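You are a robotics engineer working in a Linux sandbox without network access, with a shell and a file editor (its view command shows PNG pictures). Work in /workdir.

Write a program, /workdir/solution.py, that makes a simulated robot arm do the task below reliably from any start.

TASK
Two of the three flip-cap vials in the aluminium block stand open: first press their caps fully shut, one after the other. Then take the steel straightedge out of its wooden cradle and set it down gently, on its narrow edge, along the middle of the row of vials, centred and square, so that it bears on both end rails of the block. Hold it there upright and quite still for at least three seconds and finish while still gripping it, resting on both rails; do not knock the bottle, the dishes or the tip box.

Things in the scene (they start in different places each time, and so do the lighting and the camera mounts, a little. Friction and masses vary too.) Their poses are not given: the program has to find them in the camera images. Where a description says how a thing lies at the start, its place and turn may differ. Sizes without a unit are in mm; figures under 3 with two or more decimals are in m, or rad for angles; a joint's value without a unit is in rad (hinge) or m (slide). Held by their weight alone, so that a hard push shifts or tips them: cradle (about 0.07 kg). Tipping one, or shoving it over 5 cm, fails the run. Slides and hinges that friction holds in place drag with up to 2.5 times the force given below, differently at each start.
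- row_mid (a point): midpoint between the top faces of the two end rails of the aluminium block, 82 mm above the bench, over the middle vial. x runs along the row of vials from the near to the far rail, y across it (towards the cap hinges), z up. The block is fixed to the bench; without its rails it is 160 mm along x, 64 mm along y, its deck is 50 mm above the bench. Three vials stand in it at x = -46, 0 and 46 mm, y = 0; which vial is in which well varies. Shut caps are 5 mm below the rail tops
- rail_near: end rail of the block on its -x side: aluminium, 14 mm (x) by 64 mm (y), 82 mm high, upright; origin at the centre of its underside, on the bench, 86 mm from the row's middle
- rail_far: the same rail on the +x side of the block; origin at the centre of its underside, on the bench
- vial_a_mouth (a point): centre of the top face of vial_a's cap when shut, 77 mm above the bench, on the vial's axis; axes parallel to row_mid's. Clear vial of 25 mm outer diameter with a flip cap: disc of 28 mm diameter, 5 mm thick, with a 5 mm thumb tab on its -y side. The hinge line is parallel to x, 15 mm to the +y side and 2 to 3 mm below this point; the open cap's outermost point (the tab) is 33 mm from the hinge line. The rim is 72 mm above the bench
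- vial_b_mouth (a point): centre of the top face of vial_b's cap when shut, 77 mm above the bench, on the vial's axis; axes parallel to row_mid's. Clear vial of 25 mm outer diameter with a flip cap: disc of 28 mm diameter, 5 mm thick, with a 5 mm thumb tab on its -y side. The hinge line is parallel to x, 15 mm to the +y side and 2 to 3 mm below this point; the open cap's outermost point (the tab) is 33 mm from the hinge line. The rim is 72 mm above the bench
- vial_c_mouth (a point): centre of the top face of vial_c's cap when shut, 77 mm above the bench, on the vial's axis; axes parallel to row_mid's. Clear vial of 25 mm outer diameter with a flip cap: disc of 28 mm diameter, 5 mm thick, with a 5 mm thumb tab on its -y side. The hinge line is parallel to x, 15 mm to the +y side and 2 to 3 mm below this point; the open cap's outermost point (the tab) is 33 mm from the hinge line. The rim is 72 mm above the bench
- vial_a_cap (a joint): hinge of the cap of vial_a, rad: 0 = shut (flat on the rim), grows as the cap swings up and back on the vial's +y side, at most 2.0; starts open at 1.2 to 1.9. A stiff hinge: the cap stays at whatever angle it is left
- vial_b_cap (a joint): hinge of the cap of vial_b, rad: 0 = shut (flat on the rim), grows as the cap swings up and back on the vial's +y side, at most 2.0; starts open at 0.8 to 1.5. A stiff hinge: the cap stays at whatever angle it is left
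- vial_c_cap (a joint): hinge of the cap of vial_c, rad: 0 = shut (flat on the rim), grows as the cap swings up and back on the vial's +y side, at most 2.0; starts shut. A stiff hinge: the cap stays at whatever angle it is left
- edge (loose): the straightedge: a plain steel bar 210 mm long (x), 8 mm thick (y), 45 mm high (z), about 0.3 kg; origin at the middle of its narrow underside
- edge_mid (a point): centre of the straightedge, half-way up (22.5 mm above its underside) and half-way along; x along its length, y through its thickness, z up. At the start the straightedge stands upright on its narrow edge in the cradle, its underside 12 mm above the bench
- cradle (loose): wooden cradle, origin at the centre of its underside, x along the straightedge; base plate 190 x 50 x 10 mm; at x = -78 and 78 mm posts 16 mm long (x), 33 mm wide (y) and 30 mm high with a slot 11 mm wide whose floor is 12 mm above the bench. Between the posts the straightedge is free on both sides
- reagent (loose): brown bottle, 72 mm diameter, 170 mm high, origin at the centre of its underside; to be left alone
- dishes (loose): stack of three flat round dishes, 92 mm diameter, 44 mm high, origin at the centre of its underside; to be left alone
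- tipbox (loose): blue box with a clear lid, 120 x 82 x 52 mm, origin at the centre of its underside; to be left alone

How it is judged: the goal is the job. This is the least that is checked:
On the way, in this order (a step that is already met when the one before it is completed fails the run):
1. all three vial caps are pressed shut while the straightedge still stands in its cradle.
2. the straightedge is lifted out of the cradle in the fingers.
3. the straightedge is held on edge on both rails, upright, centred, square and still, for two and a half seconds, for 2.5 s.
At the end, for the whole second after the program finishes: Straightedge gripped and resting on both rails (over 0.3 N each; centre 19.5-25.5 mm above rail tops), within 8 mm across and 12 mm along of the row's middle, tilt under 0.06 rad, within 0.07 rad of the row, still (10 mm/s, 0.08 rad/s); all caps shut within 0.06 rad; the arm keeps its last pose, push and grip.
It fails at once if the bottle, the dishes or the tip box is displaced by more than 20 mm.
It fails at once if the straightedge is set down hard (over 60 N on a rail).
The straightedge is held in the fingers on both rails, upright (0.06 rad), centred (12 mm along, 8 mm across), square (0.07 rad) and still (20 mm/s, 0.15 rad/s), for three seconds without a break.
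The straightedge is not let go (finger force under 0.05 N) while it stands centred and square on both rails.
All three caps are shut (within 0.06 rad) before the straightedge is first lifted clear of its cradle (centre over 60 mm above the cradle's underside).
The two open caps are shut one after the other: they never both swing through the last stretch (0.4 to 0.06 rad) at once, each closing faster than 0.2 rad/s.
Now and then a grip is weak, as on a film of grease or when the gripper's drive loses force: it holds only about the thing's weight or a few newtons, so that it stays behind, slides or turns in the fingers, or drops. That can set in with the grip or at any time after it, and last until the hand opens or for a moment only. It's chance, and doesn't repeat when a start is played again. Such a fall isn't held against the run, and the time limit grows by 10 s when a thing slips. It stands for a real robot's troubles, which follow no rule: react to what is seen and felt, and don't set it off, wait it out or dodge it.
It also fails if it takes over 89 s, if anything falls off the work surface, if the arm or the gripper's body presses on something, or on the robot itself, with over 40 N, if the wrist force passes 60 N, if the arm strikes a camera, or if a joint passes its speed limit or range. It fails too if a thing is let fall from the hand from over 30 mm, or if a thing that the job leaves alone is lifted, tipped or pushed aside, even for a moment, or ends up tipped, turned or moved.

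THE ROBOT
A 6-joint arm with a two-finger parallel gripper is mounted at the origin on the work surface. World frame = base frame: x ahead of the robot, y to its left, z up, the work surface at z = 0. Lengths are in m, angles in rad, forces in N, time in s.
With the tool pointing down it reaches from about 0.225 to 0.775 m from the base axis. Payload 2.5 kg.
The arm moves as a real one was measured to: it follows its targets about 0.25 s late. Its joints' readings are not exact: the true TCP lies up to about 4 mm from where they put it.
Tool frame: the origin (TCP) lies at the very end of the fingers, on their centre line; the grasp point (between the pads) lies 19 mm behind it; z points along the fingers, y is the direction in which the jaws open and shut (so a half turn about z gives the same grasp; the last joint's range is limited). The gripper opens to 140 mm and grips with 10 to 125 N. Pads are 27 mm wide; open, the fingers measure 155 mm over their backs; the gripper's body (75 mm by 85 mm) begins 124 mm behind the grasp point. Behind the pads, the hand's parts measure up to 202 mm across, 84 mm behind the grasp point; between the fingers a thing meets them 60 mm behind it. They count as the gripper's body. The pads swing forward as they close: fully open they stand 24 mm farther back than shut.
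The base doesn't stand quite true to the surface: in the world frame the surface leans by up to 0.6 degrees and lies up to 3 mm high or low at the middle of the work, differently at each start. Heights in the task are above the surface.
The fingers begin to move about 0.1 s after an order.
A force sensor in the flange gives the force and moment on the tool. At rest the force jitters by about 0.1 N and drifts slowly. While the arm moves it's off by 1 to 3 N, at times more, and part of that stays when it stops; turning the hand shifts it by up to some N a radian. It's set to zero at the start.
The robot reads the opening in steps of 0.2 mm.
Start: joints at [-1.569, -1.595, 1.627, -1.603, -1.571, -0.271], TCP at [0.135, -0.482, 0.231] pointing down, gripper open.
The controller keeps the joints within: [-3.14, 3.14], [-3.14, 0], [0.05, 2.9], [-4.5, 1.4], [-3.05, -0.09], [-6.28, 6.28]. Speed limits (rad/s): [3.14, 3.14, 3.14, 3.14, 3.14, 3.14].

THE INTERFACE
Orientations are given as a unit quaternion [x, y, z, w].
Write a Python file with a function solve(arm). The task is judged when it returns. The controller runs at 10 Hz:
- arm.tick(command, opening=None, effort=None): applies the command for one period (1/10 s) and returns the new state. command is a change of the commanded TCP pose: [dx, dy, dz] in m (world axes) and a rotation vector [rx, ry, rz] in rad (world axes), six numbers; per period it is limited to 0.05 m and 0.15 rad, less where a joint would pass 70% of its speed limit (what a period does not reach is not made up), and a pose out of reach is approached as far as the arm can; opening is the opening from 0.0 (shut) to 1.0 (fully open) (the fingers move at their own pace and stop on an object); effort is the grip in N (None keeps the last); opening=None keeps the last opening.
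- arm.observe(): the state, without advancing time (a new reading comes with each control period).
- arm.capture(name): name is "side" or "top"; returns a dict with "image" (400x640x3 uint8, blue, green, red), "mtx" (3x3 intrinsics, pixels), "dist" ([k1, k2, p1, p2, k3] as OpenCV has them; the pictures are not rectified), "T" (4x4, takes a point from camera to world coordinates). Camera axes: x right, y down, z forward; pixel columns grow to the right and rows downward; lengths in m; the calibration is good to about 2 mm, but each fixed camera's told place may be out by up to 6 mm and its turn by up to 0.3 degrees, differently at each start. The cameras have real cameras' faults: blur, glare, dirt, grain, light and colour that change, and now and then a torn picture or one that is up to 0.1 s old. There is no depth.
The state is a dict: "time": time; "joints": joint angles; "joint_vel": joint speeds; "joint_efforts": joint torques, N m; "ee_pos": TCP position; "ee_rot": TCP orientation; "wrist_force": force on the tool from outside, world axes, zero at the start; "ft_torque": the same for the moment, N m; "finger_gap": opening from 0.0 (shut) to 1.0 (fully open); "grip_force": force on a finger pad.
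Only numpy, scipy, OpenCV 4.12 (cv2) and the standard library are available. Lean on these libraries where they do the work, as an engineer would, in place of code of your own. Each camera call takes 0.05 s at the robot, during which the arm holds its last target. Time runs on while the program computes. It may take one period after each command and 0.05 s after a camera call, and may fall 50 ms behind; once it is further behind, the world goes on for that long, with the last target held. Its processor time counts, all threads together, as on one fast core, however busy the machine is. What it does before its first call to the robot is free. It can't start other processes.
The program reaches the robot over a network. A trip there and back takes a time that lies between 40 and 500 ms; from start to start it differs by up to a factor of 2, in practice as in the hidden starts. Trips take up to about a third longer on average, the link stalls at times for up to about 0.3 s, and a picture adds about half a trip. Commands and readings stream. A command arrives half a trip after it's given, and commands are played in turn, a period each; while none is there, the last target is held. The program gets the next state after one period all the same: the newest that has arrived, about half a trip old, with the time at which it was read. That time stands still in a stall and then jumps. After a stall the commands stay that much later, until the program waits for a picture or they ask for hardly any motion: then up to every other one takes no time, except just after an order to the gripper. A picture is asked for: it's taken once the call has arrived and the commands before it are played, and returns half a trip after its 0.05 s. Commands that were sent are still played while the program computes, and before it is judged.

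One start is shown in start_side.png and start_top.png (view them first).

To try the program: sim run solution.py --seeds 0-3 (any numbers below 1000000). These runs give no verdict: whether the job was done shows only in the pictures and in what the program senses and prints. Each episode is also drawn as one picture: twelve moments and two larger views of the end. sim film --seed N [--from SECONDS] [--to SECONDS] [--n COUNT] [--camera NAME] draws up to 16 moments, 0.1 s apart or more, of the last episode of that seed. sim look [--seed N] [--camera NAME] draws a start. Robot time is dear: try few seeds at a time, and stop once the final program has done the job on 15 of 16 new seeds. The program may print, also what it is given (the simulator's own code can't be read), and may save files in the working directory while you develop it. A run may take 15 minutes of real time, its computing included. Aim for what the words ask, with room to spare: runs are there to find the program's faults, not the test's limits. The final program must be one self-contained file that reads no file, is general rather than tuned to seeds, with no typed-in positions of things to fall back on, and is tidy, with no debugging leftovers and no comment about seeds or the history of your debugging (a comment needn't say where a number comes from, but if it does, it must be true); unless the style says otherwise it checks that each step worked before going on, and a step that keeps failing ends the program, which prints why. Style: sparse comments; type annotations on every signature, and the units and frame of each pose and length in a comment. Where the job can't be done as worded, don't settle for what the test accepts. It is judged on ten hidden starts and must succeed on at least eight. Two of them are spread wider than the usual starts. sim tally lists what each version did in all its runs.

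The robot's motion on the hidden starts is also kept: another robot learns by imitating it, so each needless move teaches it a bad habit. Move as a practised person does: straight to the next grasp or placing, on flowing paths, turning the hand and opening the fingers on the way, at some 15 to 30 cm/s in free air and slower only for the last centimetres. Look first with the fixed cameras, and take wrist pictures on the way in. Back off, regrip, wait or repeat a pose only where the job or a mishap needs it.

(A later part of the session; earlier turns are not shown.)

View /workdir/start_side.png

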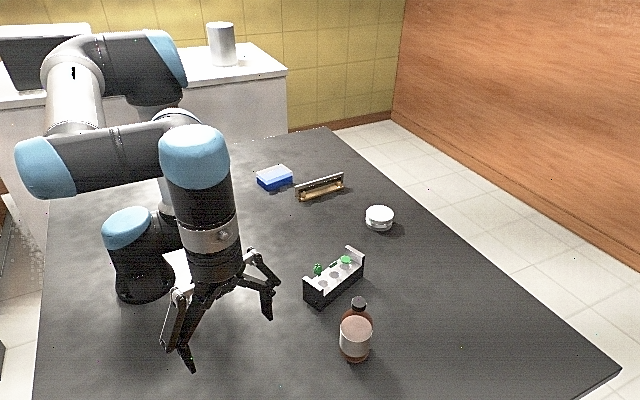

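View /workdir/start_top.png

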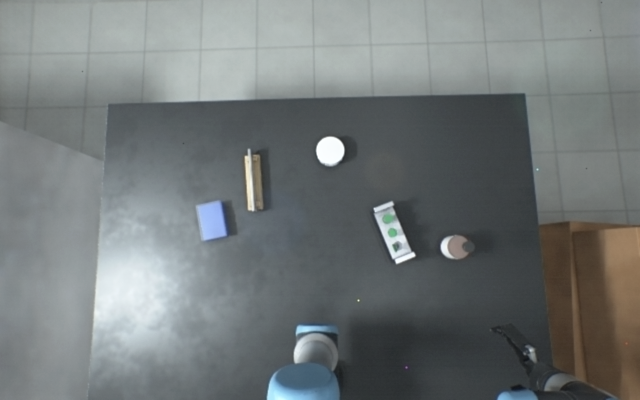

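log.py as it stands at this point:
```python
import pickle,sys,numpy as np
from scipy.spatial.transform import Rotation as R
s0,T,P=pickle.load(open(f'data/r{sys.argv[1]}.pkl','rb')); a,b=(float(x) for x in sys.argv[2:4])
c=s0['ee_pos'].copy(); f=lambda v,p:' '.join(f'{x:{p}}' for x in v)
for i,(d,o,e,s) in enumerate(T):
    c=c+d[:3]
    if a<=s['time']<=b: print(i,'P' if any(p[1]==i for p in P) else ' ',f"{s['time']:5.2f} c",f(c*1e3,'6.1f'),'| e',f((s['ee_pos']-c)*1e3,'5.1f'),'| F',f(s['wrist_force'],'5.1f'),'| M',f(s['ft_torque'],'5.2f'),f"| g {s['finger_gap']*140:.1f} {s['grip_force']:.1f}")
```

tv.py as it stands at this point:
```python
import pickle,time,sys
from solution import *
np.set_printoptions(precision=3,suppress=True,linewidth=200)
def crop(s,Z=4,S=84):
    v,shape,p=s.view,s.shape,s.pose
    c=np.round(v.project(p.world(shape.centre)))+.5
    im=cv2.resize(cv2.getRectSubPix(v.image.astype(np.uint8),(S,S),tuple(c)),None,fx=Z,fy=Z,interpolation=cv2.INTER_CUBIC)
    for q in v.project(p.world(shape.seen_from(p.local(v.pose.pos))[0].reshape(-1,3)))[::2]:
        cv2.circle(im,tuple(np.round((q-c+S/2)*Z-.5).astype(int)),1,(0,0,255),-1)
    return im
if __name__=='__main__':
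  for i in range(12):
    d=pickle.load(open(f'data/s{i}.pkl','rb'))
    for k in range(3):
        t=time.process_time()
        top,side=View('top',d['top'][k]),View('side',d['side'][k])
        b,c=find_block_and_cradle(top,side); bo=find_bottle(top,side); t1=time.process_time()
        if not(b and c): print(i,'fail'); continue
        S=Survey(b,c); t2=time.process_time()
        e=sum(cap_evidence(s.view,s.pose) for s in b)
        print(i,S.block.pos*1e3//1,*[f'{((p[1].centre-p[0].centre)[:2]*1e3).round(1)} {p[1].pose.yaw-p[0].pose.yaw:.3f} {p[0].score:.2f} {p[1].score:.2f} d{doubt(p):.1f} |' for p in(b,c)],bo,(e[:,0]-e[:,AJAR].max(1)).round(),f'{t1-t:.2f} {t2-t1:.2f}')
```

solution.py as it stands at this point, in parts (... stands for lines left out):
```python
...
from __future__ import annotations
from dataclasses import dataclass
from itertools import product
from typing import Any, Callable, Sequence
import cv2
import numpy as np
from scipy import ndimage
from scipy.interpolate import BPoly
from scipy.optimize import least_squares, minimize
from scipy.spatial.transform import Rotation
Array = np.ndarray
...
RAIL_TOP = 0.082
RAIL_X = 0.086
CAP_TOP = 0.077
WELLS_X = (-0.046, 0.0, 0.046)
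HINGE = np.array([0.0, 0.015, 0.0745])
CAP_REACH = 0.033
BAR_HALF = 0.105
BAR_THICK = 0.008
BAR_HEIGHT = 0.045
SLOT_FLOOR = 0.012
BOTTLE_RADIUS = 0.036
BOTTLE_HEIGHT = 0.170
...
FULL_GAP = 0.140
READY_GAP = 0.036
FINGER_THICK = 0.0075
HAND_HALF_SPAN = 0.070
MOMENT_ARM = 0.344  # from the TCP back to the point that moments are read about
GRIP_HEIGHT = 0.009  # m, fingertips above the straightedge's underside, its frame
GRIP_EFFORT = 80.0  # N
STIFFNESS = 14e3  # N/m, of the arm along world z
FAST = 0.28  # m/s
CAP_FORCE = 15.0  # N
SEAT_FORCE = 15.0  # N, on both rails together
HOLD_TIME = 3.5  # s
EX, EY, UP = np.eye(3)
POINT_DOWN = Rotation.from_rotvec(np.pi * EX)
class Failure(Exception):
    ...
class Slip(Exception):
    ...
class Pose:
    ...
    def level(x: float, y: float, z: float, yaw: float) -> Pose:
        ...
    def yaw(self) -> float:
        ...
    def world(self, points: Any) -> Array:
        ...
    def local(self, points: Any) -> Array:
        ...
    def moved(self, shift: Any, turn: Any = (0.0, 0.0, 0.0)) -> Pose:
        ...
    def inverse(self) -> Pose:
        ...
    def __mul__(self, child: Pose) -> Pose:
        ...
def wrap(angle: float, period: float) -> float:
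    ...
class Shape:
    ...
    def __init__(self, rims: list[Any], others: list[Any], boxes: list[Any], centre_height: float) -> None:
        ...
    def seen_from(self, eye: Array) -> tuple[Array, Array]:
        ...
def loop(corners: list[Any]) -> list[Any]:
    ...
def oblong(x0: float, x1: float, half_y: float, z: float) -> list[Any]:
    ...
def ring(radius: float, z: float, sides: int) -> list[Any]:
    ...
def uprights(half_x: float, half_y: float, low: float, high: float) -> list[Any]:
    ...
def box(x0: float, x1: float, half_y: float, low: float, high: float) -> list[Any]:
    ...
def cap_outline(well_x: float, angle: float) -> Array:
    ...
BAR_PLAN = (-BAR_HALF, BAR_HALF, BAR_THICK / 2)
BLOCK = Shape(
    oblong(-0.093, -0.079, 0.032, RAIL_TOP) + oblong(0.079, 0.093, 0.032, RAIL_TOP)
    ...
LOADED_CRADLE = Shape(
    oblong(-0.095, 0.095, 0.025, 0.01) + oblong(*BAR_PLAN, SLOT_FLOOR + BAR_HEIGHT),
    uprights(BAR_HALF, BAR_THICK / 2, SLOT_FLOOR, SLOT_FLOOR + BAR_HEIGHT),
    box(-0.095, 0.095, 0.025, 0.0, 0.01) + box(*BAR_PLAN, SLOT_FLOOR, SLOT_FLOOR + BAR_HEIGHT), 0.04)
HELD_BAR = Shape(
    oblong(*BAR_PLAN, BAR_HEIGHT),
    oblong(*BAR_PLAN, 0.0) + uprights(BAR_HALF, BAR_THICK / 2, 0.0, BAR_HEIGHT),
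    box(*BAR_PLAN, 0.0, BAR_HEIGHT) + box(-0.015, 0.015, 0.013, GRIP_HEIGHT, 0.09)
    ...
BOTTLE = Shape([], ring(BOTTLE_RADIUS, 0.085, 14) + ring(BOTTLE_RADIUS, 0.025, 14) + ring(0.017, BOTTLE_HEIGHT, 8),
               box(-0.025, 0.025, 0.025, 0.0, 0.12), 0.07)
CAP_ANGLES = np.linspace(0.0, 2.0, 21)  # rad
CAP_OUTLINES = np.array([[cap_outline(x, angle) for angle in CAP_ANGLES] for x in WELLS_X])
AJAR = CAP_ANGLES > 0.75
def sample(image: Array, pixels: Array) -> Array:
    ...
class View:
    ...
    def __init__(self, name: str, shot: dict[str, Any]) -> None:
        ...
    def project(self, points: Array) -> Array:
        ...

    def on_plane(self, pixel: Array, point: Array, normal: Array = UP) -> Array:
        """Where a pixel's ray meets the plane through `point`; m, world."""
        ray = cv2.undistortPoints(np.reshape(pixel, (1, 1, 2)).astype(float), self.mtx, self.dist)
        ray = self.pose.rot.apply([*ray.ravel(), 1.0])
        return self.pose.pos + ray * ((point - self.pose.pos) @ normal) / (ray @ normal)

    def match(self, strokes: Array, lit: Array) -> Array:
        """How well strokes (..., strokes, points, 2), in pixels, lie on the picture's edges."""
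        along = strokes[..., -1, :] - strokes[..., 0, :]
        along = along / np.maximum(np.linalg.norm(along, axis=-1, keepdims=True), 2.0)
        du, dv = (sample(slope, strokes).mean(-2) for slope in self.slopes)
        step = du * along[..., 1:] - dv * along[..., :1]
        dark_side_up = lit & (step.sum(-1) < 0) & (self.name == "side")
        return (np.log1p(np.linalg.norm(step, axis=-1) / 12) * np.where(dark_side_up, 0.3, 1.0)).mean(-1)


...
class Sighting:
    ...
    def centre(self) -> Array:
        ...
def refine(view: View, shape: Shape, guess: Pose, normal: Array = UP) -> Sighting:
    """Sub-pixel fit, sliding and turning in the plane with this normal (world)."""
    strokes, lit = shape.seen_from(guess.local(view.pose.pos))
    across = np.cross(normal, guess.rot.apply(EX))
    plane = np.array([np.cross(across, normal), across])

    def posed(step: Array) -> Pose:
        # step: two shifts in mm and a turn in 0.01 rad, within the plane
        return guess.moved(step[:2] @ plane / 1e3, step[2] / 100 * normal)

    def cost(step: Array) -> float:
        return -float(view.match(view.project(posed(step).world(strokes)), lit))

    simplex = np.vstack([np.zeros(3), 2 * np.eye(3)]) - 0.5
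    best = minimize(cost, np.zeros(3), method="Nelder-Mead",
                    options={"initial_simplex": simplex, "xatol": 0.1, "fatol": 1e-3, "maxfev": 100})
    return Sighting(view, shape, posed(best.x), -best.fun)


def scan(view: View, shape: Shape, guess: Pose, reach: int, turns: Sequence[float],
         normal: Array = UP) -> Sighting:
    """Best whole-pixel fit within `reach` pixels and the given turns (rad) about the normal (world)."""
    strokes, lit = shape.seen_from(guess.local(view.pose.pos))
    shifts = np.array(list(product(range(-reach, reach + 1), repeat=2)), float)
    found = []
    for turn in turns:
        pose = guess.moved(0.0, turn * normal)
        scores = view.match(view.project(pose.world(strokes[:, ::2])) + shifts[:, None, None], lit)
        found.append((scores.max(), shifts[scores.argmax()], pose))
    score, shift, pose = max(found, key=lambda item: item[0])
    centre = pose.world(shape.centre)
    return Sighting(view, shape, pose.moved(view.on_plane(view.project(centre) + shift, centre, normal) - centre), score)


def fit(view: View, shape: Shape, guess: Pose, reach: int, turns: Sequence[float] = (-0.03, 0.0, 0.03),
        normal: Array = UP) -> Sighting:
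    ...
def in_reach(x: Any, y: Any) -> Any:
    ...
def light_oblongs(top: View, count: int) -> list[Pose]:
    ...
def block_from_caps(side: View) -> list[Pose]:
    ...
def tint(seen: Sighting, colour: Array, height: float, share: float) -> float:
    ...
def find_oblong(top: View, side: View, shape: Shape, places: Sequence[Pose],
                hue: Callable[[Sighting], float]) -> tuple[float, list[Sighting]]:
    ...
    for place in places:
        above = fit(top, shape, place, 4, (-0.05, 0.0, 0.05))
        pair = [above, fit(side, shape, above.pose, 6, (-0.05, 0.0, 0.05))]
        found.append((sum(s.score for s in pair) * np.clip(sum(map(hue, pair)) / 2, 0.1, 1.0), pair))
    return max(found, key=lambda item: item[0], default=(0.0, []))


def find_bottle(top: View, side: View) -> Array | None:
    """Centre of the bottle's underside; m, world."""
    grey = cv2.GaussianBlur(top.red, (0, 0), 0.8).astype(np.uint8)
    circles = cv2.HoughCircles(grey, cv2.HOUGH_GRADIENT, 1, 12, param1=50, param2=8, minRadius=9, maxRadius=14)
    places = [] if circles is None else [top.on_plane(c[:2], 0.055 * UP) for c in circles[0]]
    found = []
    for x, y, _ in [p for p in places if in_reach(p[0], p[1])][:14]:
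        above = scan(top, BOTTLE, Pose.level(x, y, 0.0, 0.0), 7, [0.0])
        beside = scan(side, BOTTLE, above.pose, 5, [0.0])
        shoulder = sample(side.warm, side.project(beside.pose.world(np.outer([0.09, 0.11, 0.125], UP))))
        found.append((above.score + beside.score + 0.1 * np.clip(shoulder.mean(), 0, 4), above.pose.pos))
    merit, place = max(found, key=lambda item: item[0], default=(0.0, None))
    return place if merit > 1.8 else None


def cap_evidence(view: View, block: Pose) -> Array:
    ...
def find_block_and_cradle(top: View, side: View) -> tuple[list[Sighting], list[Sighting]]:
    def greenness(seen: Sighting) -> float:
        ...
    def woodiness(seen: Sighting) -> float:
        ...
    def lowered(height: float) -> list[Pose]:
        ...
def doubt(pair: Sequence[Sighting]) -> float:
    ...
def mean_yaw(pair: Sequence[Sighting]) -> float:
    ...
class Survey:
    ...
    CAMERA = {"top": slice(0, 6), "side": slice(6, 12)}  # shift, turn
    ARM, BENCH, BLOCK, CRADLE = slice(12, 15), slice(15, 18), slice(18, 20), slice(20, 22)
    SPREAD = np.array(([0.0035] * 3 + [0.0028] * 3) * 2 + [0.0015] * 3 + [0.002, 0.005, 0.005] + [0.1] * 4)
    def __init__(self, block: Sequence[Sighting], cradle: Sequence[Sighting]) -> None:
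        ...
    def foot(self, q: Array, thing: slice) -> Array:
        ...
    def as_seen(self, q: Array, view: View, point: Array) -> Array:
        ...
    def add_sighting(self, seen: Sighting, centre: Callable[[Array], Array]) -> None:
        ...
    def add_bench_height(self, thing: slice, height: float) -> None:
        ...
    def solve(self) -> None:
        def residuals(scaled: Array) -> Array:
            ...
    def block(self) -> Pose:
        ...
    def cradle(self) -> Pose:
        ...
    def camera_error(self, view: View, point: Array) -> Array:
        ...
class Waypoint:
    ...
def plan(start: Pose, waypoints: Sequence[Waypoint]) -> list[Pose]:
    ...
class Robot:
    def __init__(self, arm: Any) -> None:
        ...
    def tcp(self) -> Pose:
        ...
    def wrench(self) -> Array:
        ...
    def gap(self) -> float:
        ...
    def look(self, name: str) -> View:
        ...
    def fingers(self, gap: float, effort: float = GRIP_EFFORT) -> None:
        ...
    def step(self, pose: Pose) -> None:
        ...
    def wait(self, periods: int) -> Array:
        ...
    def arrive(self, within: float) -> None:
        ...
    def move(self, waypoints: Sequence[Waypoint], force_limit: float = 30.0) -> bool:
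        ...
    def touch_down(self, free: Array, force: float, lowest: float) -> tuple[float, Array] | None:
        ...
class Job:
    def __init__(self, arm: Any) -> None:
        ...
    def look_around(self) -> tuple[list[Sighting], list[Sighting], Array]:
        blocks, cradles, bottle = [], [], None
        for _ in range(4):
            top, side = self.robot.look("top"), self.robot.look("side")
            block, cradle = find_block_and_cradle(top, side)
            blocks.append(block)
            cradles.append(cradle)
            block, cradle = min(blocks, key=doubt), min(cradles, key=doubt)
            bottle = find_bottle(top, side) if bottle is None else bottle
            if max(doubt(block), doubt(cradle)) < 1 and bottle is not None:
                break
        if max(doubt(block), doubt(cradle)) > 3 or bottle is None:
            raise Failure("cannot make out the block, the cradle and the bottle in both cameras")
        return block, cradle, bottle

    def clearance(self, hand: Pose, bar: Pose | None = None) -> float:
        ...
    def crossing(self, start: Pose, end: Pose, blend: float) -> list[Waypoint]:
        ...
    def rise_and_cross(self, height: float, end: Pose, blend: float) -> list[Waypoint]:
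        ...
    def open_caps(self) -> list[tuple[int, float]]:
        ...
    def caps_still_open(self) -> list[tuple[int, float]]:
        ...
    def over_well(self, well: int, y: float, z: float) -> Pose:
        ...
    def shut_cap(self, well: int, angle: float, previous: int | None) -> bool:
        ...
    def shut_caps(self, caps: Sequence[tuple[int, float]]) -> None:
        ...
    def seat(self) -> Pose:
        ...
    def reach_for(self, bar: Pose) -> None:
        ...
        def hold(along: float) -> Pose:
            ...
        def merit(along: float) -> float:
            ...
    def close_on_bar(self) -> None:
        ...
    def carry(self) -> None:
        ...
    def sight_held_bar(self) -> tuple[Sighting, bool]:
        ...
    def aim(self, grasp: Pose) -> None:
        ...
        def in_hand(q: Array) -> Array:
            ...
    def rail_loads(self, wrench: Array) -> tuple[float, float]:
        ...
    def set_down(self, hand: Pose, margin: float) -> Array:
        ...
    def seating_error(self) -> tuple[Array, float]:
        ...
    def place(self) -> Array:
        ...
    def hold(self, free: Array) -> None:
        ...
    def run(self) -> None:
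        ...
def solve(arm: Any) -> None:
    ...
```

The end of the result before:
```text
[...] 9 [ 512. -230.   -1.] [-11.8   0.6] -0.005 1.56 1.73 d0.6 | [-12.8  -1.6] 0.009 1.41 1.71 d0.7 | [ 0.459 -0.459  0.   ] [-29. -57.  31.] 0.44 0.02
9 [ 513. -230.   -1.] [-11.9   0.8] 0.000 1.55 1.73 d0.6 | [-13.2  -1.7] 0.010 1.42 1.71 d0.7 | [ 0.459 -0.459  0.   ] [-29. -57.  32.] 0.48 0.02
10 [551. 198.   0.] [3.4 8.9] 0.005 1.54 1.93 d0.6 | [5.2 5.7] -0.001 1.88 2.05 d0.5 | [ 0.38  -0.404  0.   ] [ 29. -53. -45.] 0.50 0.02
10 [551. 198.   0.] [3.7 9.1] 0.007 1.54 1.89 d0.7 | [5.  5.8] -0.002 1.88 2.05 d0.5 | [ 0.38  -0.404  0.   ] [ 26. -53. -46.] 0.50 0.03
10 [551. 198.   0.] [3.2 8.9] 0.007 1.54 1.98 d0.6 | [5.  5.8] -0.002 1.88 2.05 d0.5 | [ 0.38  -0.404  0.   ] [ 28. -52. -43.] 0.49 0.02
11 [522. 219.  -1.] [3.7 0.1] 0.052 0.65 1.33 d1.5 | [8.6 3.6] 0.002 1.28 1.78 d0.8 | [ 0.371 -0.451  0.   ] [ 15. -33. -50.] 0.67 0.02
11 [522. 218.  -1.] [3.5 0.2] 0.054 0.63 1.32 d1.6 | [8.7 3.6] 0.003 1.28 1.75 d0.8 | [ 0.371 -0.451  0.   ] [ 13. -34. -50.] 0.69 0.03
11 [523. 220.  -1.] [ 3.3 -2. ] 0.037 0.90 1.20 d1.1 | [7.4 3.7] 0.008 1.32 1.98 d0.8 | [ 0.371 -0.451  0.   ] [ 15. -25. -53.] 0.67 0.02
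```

```bash
cd /workdir; python3 - <<'E'
s=open('solution.py').read()
s=s.replace("strokes, lit = shape.seen_from(guess.local(view.pose.pos))\n    across","strokes, _ = shape.seen_from(guess.local(view.pose.pos))\n    across").replace("posed(step).world(strokes)), lit))","posed(step).world(strokes))))").replace("strokes: Array, lit: Array)","strokes: Array, lit: Array | bool = False)")
s=s.replace('''def find_bottle(top: View, side: View) -> Array | None:
    """Centre of the bottle's underside; m, world."""
''','''def find_bottle(top: View, side: View, others: Sequence[Sighting]) -> Array | None:
    """Centre of the bottle's underside; m, world."""
    def vacant(place: Array) -> bool:
        # m, world
        return all((np.abs(s.pose.local(place)[:2]) > [0.115, 0.055]).any() for s in others)

''').replace("if in_reach(p[0], p[1])][:14]","if in_reach(p[0], p[1]) and vacant(p)][:14]").replace("+ 0.1 * np.clip(shoulder.mean(), 0, 4)","+ 0.2 * np.clip(shoulder.mean(), -1, 3)").replace("find_bottle(top, side) if","find_bottle(top, side, block + cradle) if")
open('solution.py','w').write(s)
open('sol_b.py','w').write(s.replace("    merit, place = max(found, key=lambda item: item[0], default=(0.0, None))","    merit, place = max(found, key=lambda item: item[0], default=(0.0, None)); print('   bottle',round(merit,2),max([m for m,p in found if np.linalg.norm(p-place)>.03],default=0))"))
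E
sed -i 's/find_bottle(top,side)/find_bottle(top,side,b+c)/' tv.py; sed 's/from solution/from sol_b/; s/for k in range(3)/for k in (2,)/' tv.py > tv2.py; python3 tv2.py
cat > go.sh <<'E'
#!/bin/bash
cat solution.py harness.py > dev.py
sim run dev.py --seeds $1 > last.txt
awk '/^seed [0-9]+:/{s=$2; sub(":","",s)} /^ +key/{print s,$2}' last.txt | while read s k; do mv data/r$k.pkl data/r$s.pkl; done
cat last.txt >> all.txt; sed 's/(forces smoothed.*limit)//' last.txt | grep -v -E "printed:|  key"
E
chmod +x go.sh; ./go.sh 0-3
```

```text
   bottle 3.42 2.4491774807556164
0 [539. 257.  -1.] [-6.1 -3.9] -0.000 1.30 1.73 d0.8 | [-4.1 -4.4] -0.000 1.92 2.10 d0.5 | [ 0.423 -0.417  0.   ] [ 33. -78. -31.] 0.74 0.04
   bottle 2.97 1.8485825390131336
1 [ 549. -116.   -1.] [ -0.3 -11.3] 0.000 1.60 1.70 d0.6 | [ -0.6 -16. ] 0.001 1.66 2.00 d0.7 | [ 0.448 -0.437  0.   ] [-60. -17.  23.] 0.66 0.02
   bottle 3.17 2.367518592374709
2 [596. 128.   0.] [4.6 3.6] -0.004 1.56 2.01 d0.6 | [4.4 0.2] -0.006 1.41 2.05 d0.7 | [ 0.427 -0.401  0.   ] [-28. -79.  30.] 0.49 0.02
   bottle 3.24 2.5892364585143675
3 [ 517. -119.    0.] [ 2.3 -1.7] 0.002 1.72 1.96 d0.6 | [ 1.2 -6.8] 0.047 1.53 2.01 d1.3 | [ 0.415 -0.45   0.   ] [-71.  32. -24.] 0.53 0.03
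   bottle 3.1 2.712560300321803
4 [638.  66.  -1.] [ 3.  -3.2] 0.002 1.70 1.84 d0.6 | [ 6.4 -3.1] 0.002 1.48 1.98 d0.7 | [ 0.402 -0.419  0.   ] [ 29. -55. -27.] 0.53 0.03
   bottle 2.94 2.0463751870119236
5 [ 603. -178.    0.] [-2.9  0.4] -0.031 1.67 2.08 d0.9 | [-3.  -0.8] 0.004 1.47 2.03 d0.7 | [ 0.431 -0.418  0.   ] [-50.  -5. -55.] 0.59 0.02
   bottle 2.6 2.326108665926231
6 [497. 237.   0.] [4.4 9.5] -0.018 1.51 1.62 d0.7 | [4.1 9.5] -0.010 1.62 1.66 d0.6 | [ 0.35  -0.401  0.   ] [-19. -71.  29.] 0.47 0.03
   bottle 3.15 2.3971036106602988
7 [547. -67.   0.] [-4.7  6. ] 0.007 1.74 1.77 d0.6 | [-2.6  6. ] 0.015 1.61 1.90 d0.6 | [ 0.407 -0.376  0.   ] [-70.  24. -25.] 0.55 0.03
   bottle 2.46 2.1283206367075667
8 [519. 198.  -1.] [ -1.2 -10.5] -0.014 1.64 1.50 d0.7 | [-0.4 -5.7] -0.003 1.60 1.63 d0.6 | [ 0.378 -0.433  0.   ] [ -7. -73.  29.] 0.52 0.02
   bottle 2.76 1.5966807489883572
9 [ 512. -230.   -1.] [-12.1   0.8] 0.001 1.55 1.76 d0.6 | [-13.1  -1.7] 0.010 1.42 1.73 d0.7 | [ 0.459 -0.459  0.   ] [-29. -57.  31.] 0.55 0.02
   bottle 3.02 2.2125290138349807
10 [551. 198.   0.] [3.4 9.1] 0.006 1.54 1.99 d0.6 | [5.  5.8] -0.002 1.88 2.05 d0.5 | [ 0.38  -0.404  0.   ] [ 29. -52. -43.] 0.43 0.02
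   bottle 2.82 1.9090353307896477
11 [524. 220.  -1.] [ 4.1 -1.4] 0.024 0.90 1.53 d1.1 | [7.3 3.8] 0.008 1.32 1.99 d0.8 | [ 0.371 -0.451  0.   ] [ 16. -25. -54.] 0.74 0.03
seed 0: ran (27.66 s, 0.49 s of it while the program computed)
  peaks : {'wrist_N': 26.22, 'joint_speed': 0.28}
    DBG caps [(1, 2.0), (2, 0.9)] [ 5.39167390e-01  2.57181907e-01 -6.77762779e-05] -0.4848661459437894 [ 0.60360888 -0.25586373 -0.00064677] 0.35911414070744824 [ 4.23268614e-01 -4.16676436e-01  5.55111512e-17]
    cap in well 1 pressed home at z = 79.6 mm
    cap in well 2 pressed home at z = 79.5 mm
    DBG held 1.6945484642335173 1.6968498495037871 [ 6.14146243e-03 -7.28846854e-03 -5.15176830e-08] -0.057704575134288394 [ 5.18254752e-03  6.60915833e-06 -4.22115421e-03] [0.00000000e+00 3.53608602e-02 3.67360388e-17]
    DBG touch 0.6301300882619876
    DBG load 12.5 0.34
    DBG load 10.8 0.34
    DBG load 9.8 0.27
    DBG load 10.0 0.32
    DBG load 10.1 0.28
    DBG load 10.7 0.22
    DBG load 11.5 0.33
    DBG load 12.2 0.29
    seated 2.5 mm along, 2.8 mm across, turned -0.005 rad
    held with 7.9 N on the near rail and 6.7 N on the far rail
seed 1: ran (26.57 s, 0.51 s of it while the program computed)
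  peaks : {'wrist_N': 28.49, 'joint_speed': 0.22}
    DBG caps [(0, 1.6), (1, 0.8)] [ 5.49562155e-01 -1.15124323e-01 -3.12731805e-04] 0.44730563794793404 [ 0.63398259  0.2445041  -0.00073886] 0.1596219642768349 [ 4.48499335e-01 -4.36940751e-01  5.55111512e-17]
    cap in well 0 pressed home at z = 75.9 mm
    cap in well 1 pressed home at z = 75.5 mm
    DBG held 1.9476642116913638 1.9373222677480146 [-1.54563810e-03  1.04433776e-03 -1.53531975e-06] -0.00998283422102425 [-3.72494136e-03 -8.02020219e-06  1.76681976e-03] [ 2.16840790e-19  6.26956530e-03 -9.42495104e-18]
    DBG touch 0.28195429156427365
    DBG load 13.0 -0.24
    DBG load 10.8 -0.2
    DBG load 9.9 -0.1
    DBG load 9.7 -0.09
    DBG load 9.7 -0.11
    DBG load 10.3 -0.09
    DBG load 11.3 -0.15
    DBG load 12.3 -0.17
    DBG load 13.2 -0.11
    seated -0.5 mm along, -0.3 mm across, turned -0.005 rad
    held with 7.4 N on the near rail and 8.3 N on the far rail
seed 2: ran (27.75 s, 0.61 s of it while the program computed)
  peaks : {'wrist_N': 28.65, 'joint_speed': 0.23}
    DBG caps [(0, 1.0), (1, 2.0)] [5.96198286e-01 1.28548530e-01 3.98886426e-04] -0.40501165511602494 [ 4.99388682e-01 -2.59074342e-01 -2.31500530e-04] -1.0203781704497283 [ 4.26517971e-01 -4.01307747e-01  5.55111512e-17]
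    cap in well 0 pressed home at z = 76.0 mm
    cap in well 1 pressed home at z = 75.9 mm
    DBG held 2.0018195081960015 2.0018577576117202 [3.93669902e-03 1.00476111e-03 3.89707408e-06] -0.013214331304184257 [3.69929982e-03 4.39294385e-06 6.36780613e-04] [8.67364115e-19 8.10977132e-03 3.57914753e-18]
    DBG touch 2.1513950575375307
    DBG load 13.0 -0.24
    DBG load 10.7 -0.17
    DBG load 9.0 -0.11
    DBG load 8.6 -0.1
    DBG load 8.5 -0.08
    DBG load 8.7 -0.04
    DBG load 9.5 -0.0
    DBG load 10.7 -0.03
    DBG load 11.4 -0.01
    DBG load 12.9 -0.04
    seated 2.7 mm along, 1.2 mm across, turned 0.009 rad
    held with 7.4 N on the near rail and 8.5 N on the far rail
seed 3: ran (19.38 s, 1.62 s of it while the program computed)
  peaks : {'wrist_N': 32.06, 'joint_speed': 0.25}
    DBG caps [(2, 0.9), (0, 1.8)] [ 0.5179002  -0.11794534  0.00072157] 0.09124944988900242 [ 0.44008873  0.24359882 -0.00061391] -0.18360223515316063 [ 4.15263511e-01 -4.49877852e-01  5.55111512e-17]
    cap in well 2 pressed home at z = 72.9 mm
    cap in well 0 pressed home at z = 72.1 mm
    stopped: the straightedge left the fingers
seed 0 drawn, picture: /workdir/pics/film_17_0.png
seed 1 drawn, picture: /workdir/pics/film_17_1.png
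seed 2 drawn, picture: /workdir/pics/film_17_2.png
seed 3 drawn, picture: /workdir/pics/film_17_3.png
4 run
```

```bash
cd /workdir; python3 log.py 3 16.5 20; cp data/r3.pkl data/slipA.pkl; sim film --seed 3 --from 17.8 --to 19.4 --n 8
```

View /workdir/pics/film_17_3.png

```text
136   16.55 c  440.6  245.4   16.4 | e   0.3  -0.1  19.3 | F  -1.3  -0.3  -1.7 | M  0.01  0.03 -0.01 | g 36.1 0.0
137   16.65 c  440.6  245.4   16.4 | e   0.1  -0.0  10.5 | F  -2.2  -0.4  -0.8 | M  0.01  0.02 -0.01 | g 36.1 0.0
138 P 17.09 c  440.6  245.4   16.4 | e  -0.0  -0.0   0.3 | F  -1.4   0.5  -0.3 | M  0.01  0.03 -0.00 | g 36.1 0.0
139   17.20 c  440.6  245.4   16.4 | e  -0.0  -0.0   0.1 | F  -1.2   0.8  -0.2 | M  0.01  0.02  0.00 | g 32.0 0.0
140   17.30 c  440.6  245.4   16.4 | e   0.0   0.2   0.1 | F  -5.5  -6.6   9.7 | M -2.51  0.99 -0.25 | g 7.6 12.1
141   17.40 c  440.6  245.4   20.2 | e   0.3   0.1  -3.4 | F  -2.1   0.3   4.1 | M -0.05  0.09  0.04 | g 5.5 79.6
142   17.50 c  440.6  245.4   31.4 | e   0.2   0.1 -14.5 | F  -1.1   0.7  -2.4 | M  0.11 -0.18  0.00 | g 5.5 79.0
143   17.60 c  440.6  245.4   49.3 | e  -0.3  -0.1 -31.0 | F  -1.2   0.4  -2.2 | M  0.03  0.03 -0.00 | g 7.6 12.7
144   17.69 c  440.6  245.4   68.6 | e  -0.2  -0.1 -45.1 | F  -1.2  -0.2  -1.8 | M  0.01  0.03 -0.00 | g 7.8 8.0
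145   17.80 c  440.6  245.4   87.9 | e   0.0  -0.0 -53.1 | F  -1.1  -0.2  -1.2 | M -0.10  0.04  0.00 | g 7.8 6.1
146   17.90 c  440.8  244.5  106.6 | e   0.1   0.9 -57.4 | F  -2.2  -1.2  -2.1 | M -0.07  0.04 -0.00 | g 7.6 5.7
147   18.00 c  442.0  238.7  118.9 | e  -0.8   6.7 -52.9 | F  -0.8  -0.2  -1.1 | M  0.02  0.02 -0.00 | g 0.0 0.0
picture: /workdir/pics/part_0_3.png
```

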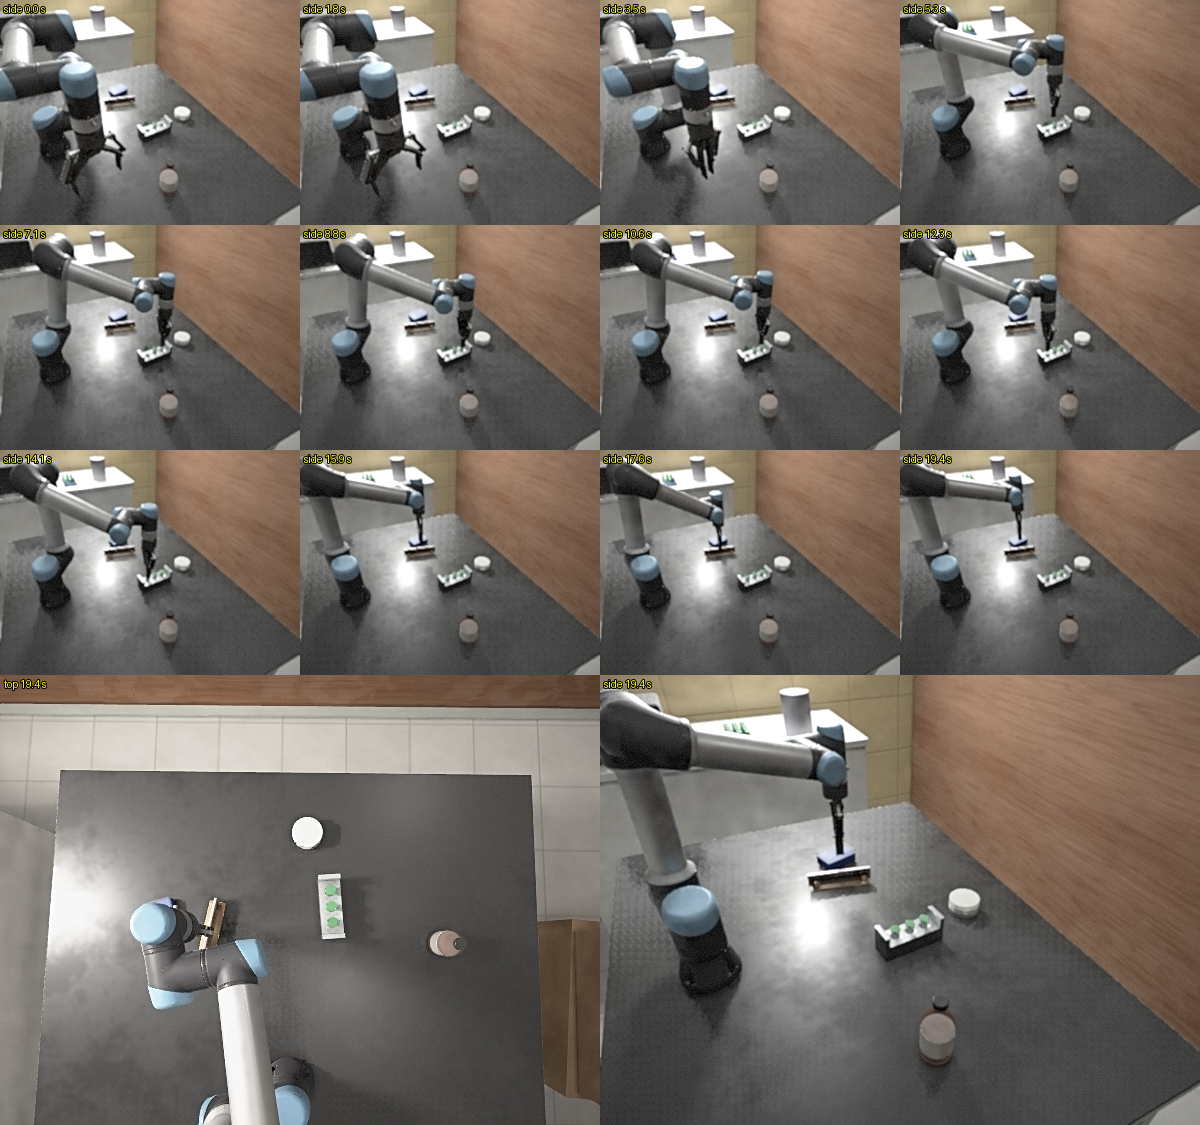

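```bash
cd /workdir; cat > th.py <<'E'
from tv import *
t=[]
for i in sys.argv[1:]:
    s0,T,P=pickle.load(open(f'data/r{i}.pkl','rb'))
    b,c=find_block_and_cradle(View('top',P[0][3]),View('side',P[1][3]))
    S=[p for p in P if p[0]=='side']
    seat=b[1].pose.moved(RAIL_TOP*UP)
    t.append(crop(b[1],8,80))
    for p,h in((S[-4],.018),(S[-1],0)):
        s=fit(View('side',p[3]),HELD_BAR,seat.moved(h*UP),3); print(i,seat.local(s.pose.pos)*1e3,s.pose.yaw-seat.yaw,p[2]['ee_pos']*1e3); s.view.image=p[3]['image']; t.append(crop(s,8,80))
cv2.imwrite('m.png',np.vstack([np.hstack(t[i:i+3]) for i in range(0,len(t),3)]))
E
python3 th.py 0 1 2
```

View /workdir/m.png

```text
0 [ 6.616 -7.31  18.   ] -0.05880116645709499 [538.727 256.388 111.568]
0 [2.461 2.766 0.   ] -0.005379481265487263 [537.031 263.723  95.218]
1 [-1.568  1.073 18.   ] -0.0067222351716107465 [ 549.536 -114.66   107.901]
1 [-0.523 -0.454  0.   ] -0.004946343295069766 [ 551.056 -116.301   90.657]
2 [ 4.03   0.477 18.   ] -0.015497828283247028 [596.091 128.658 107.984]
2 [ 2.745  1.176 -0.   ] 0.009082664889375536 [593.143 127.335  92.608]
```

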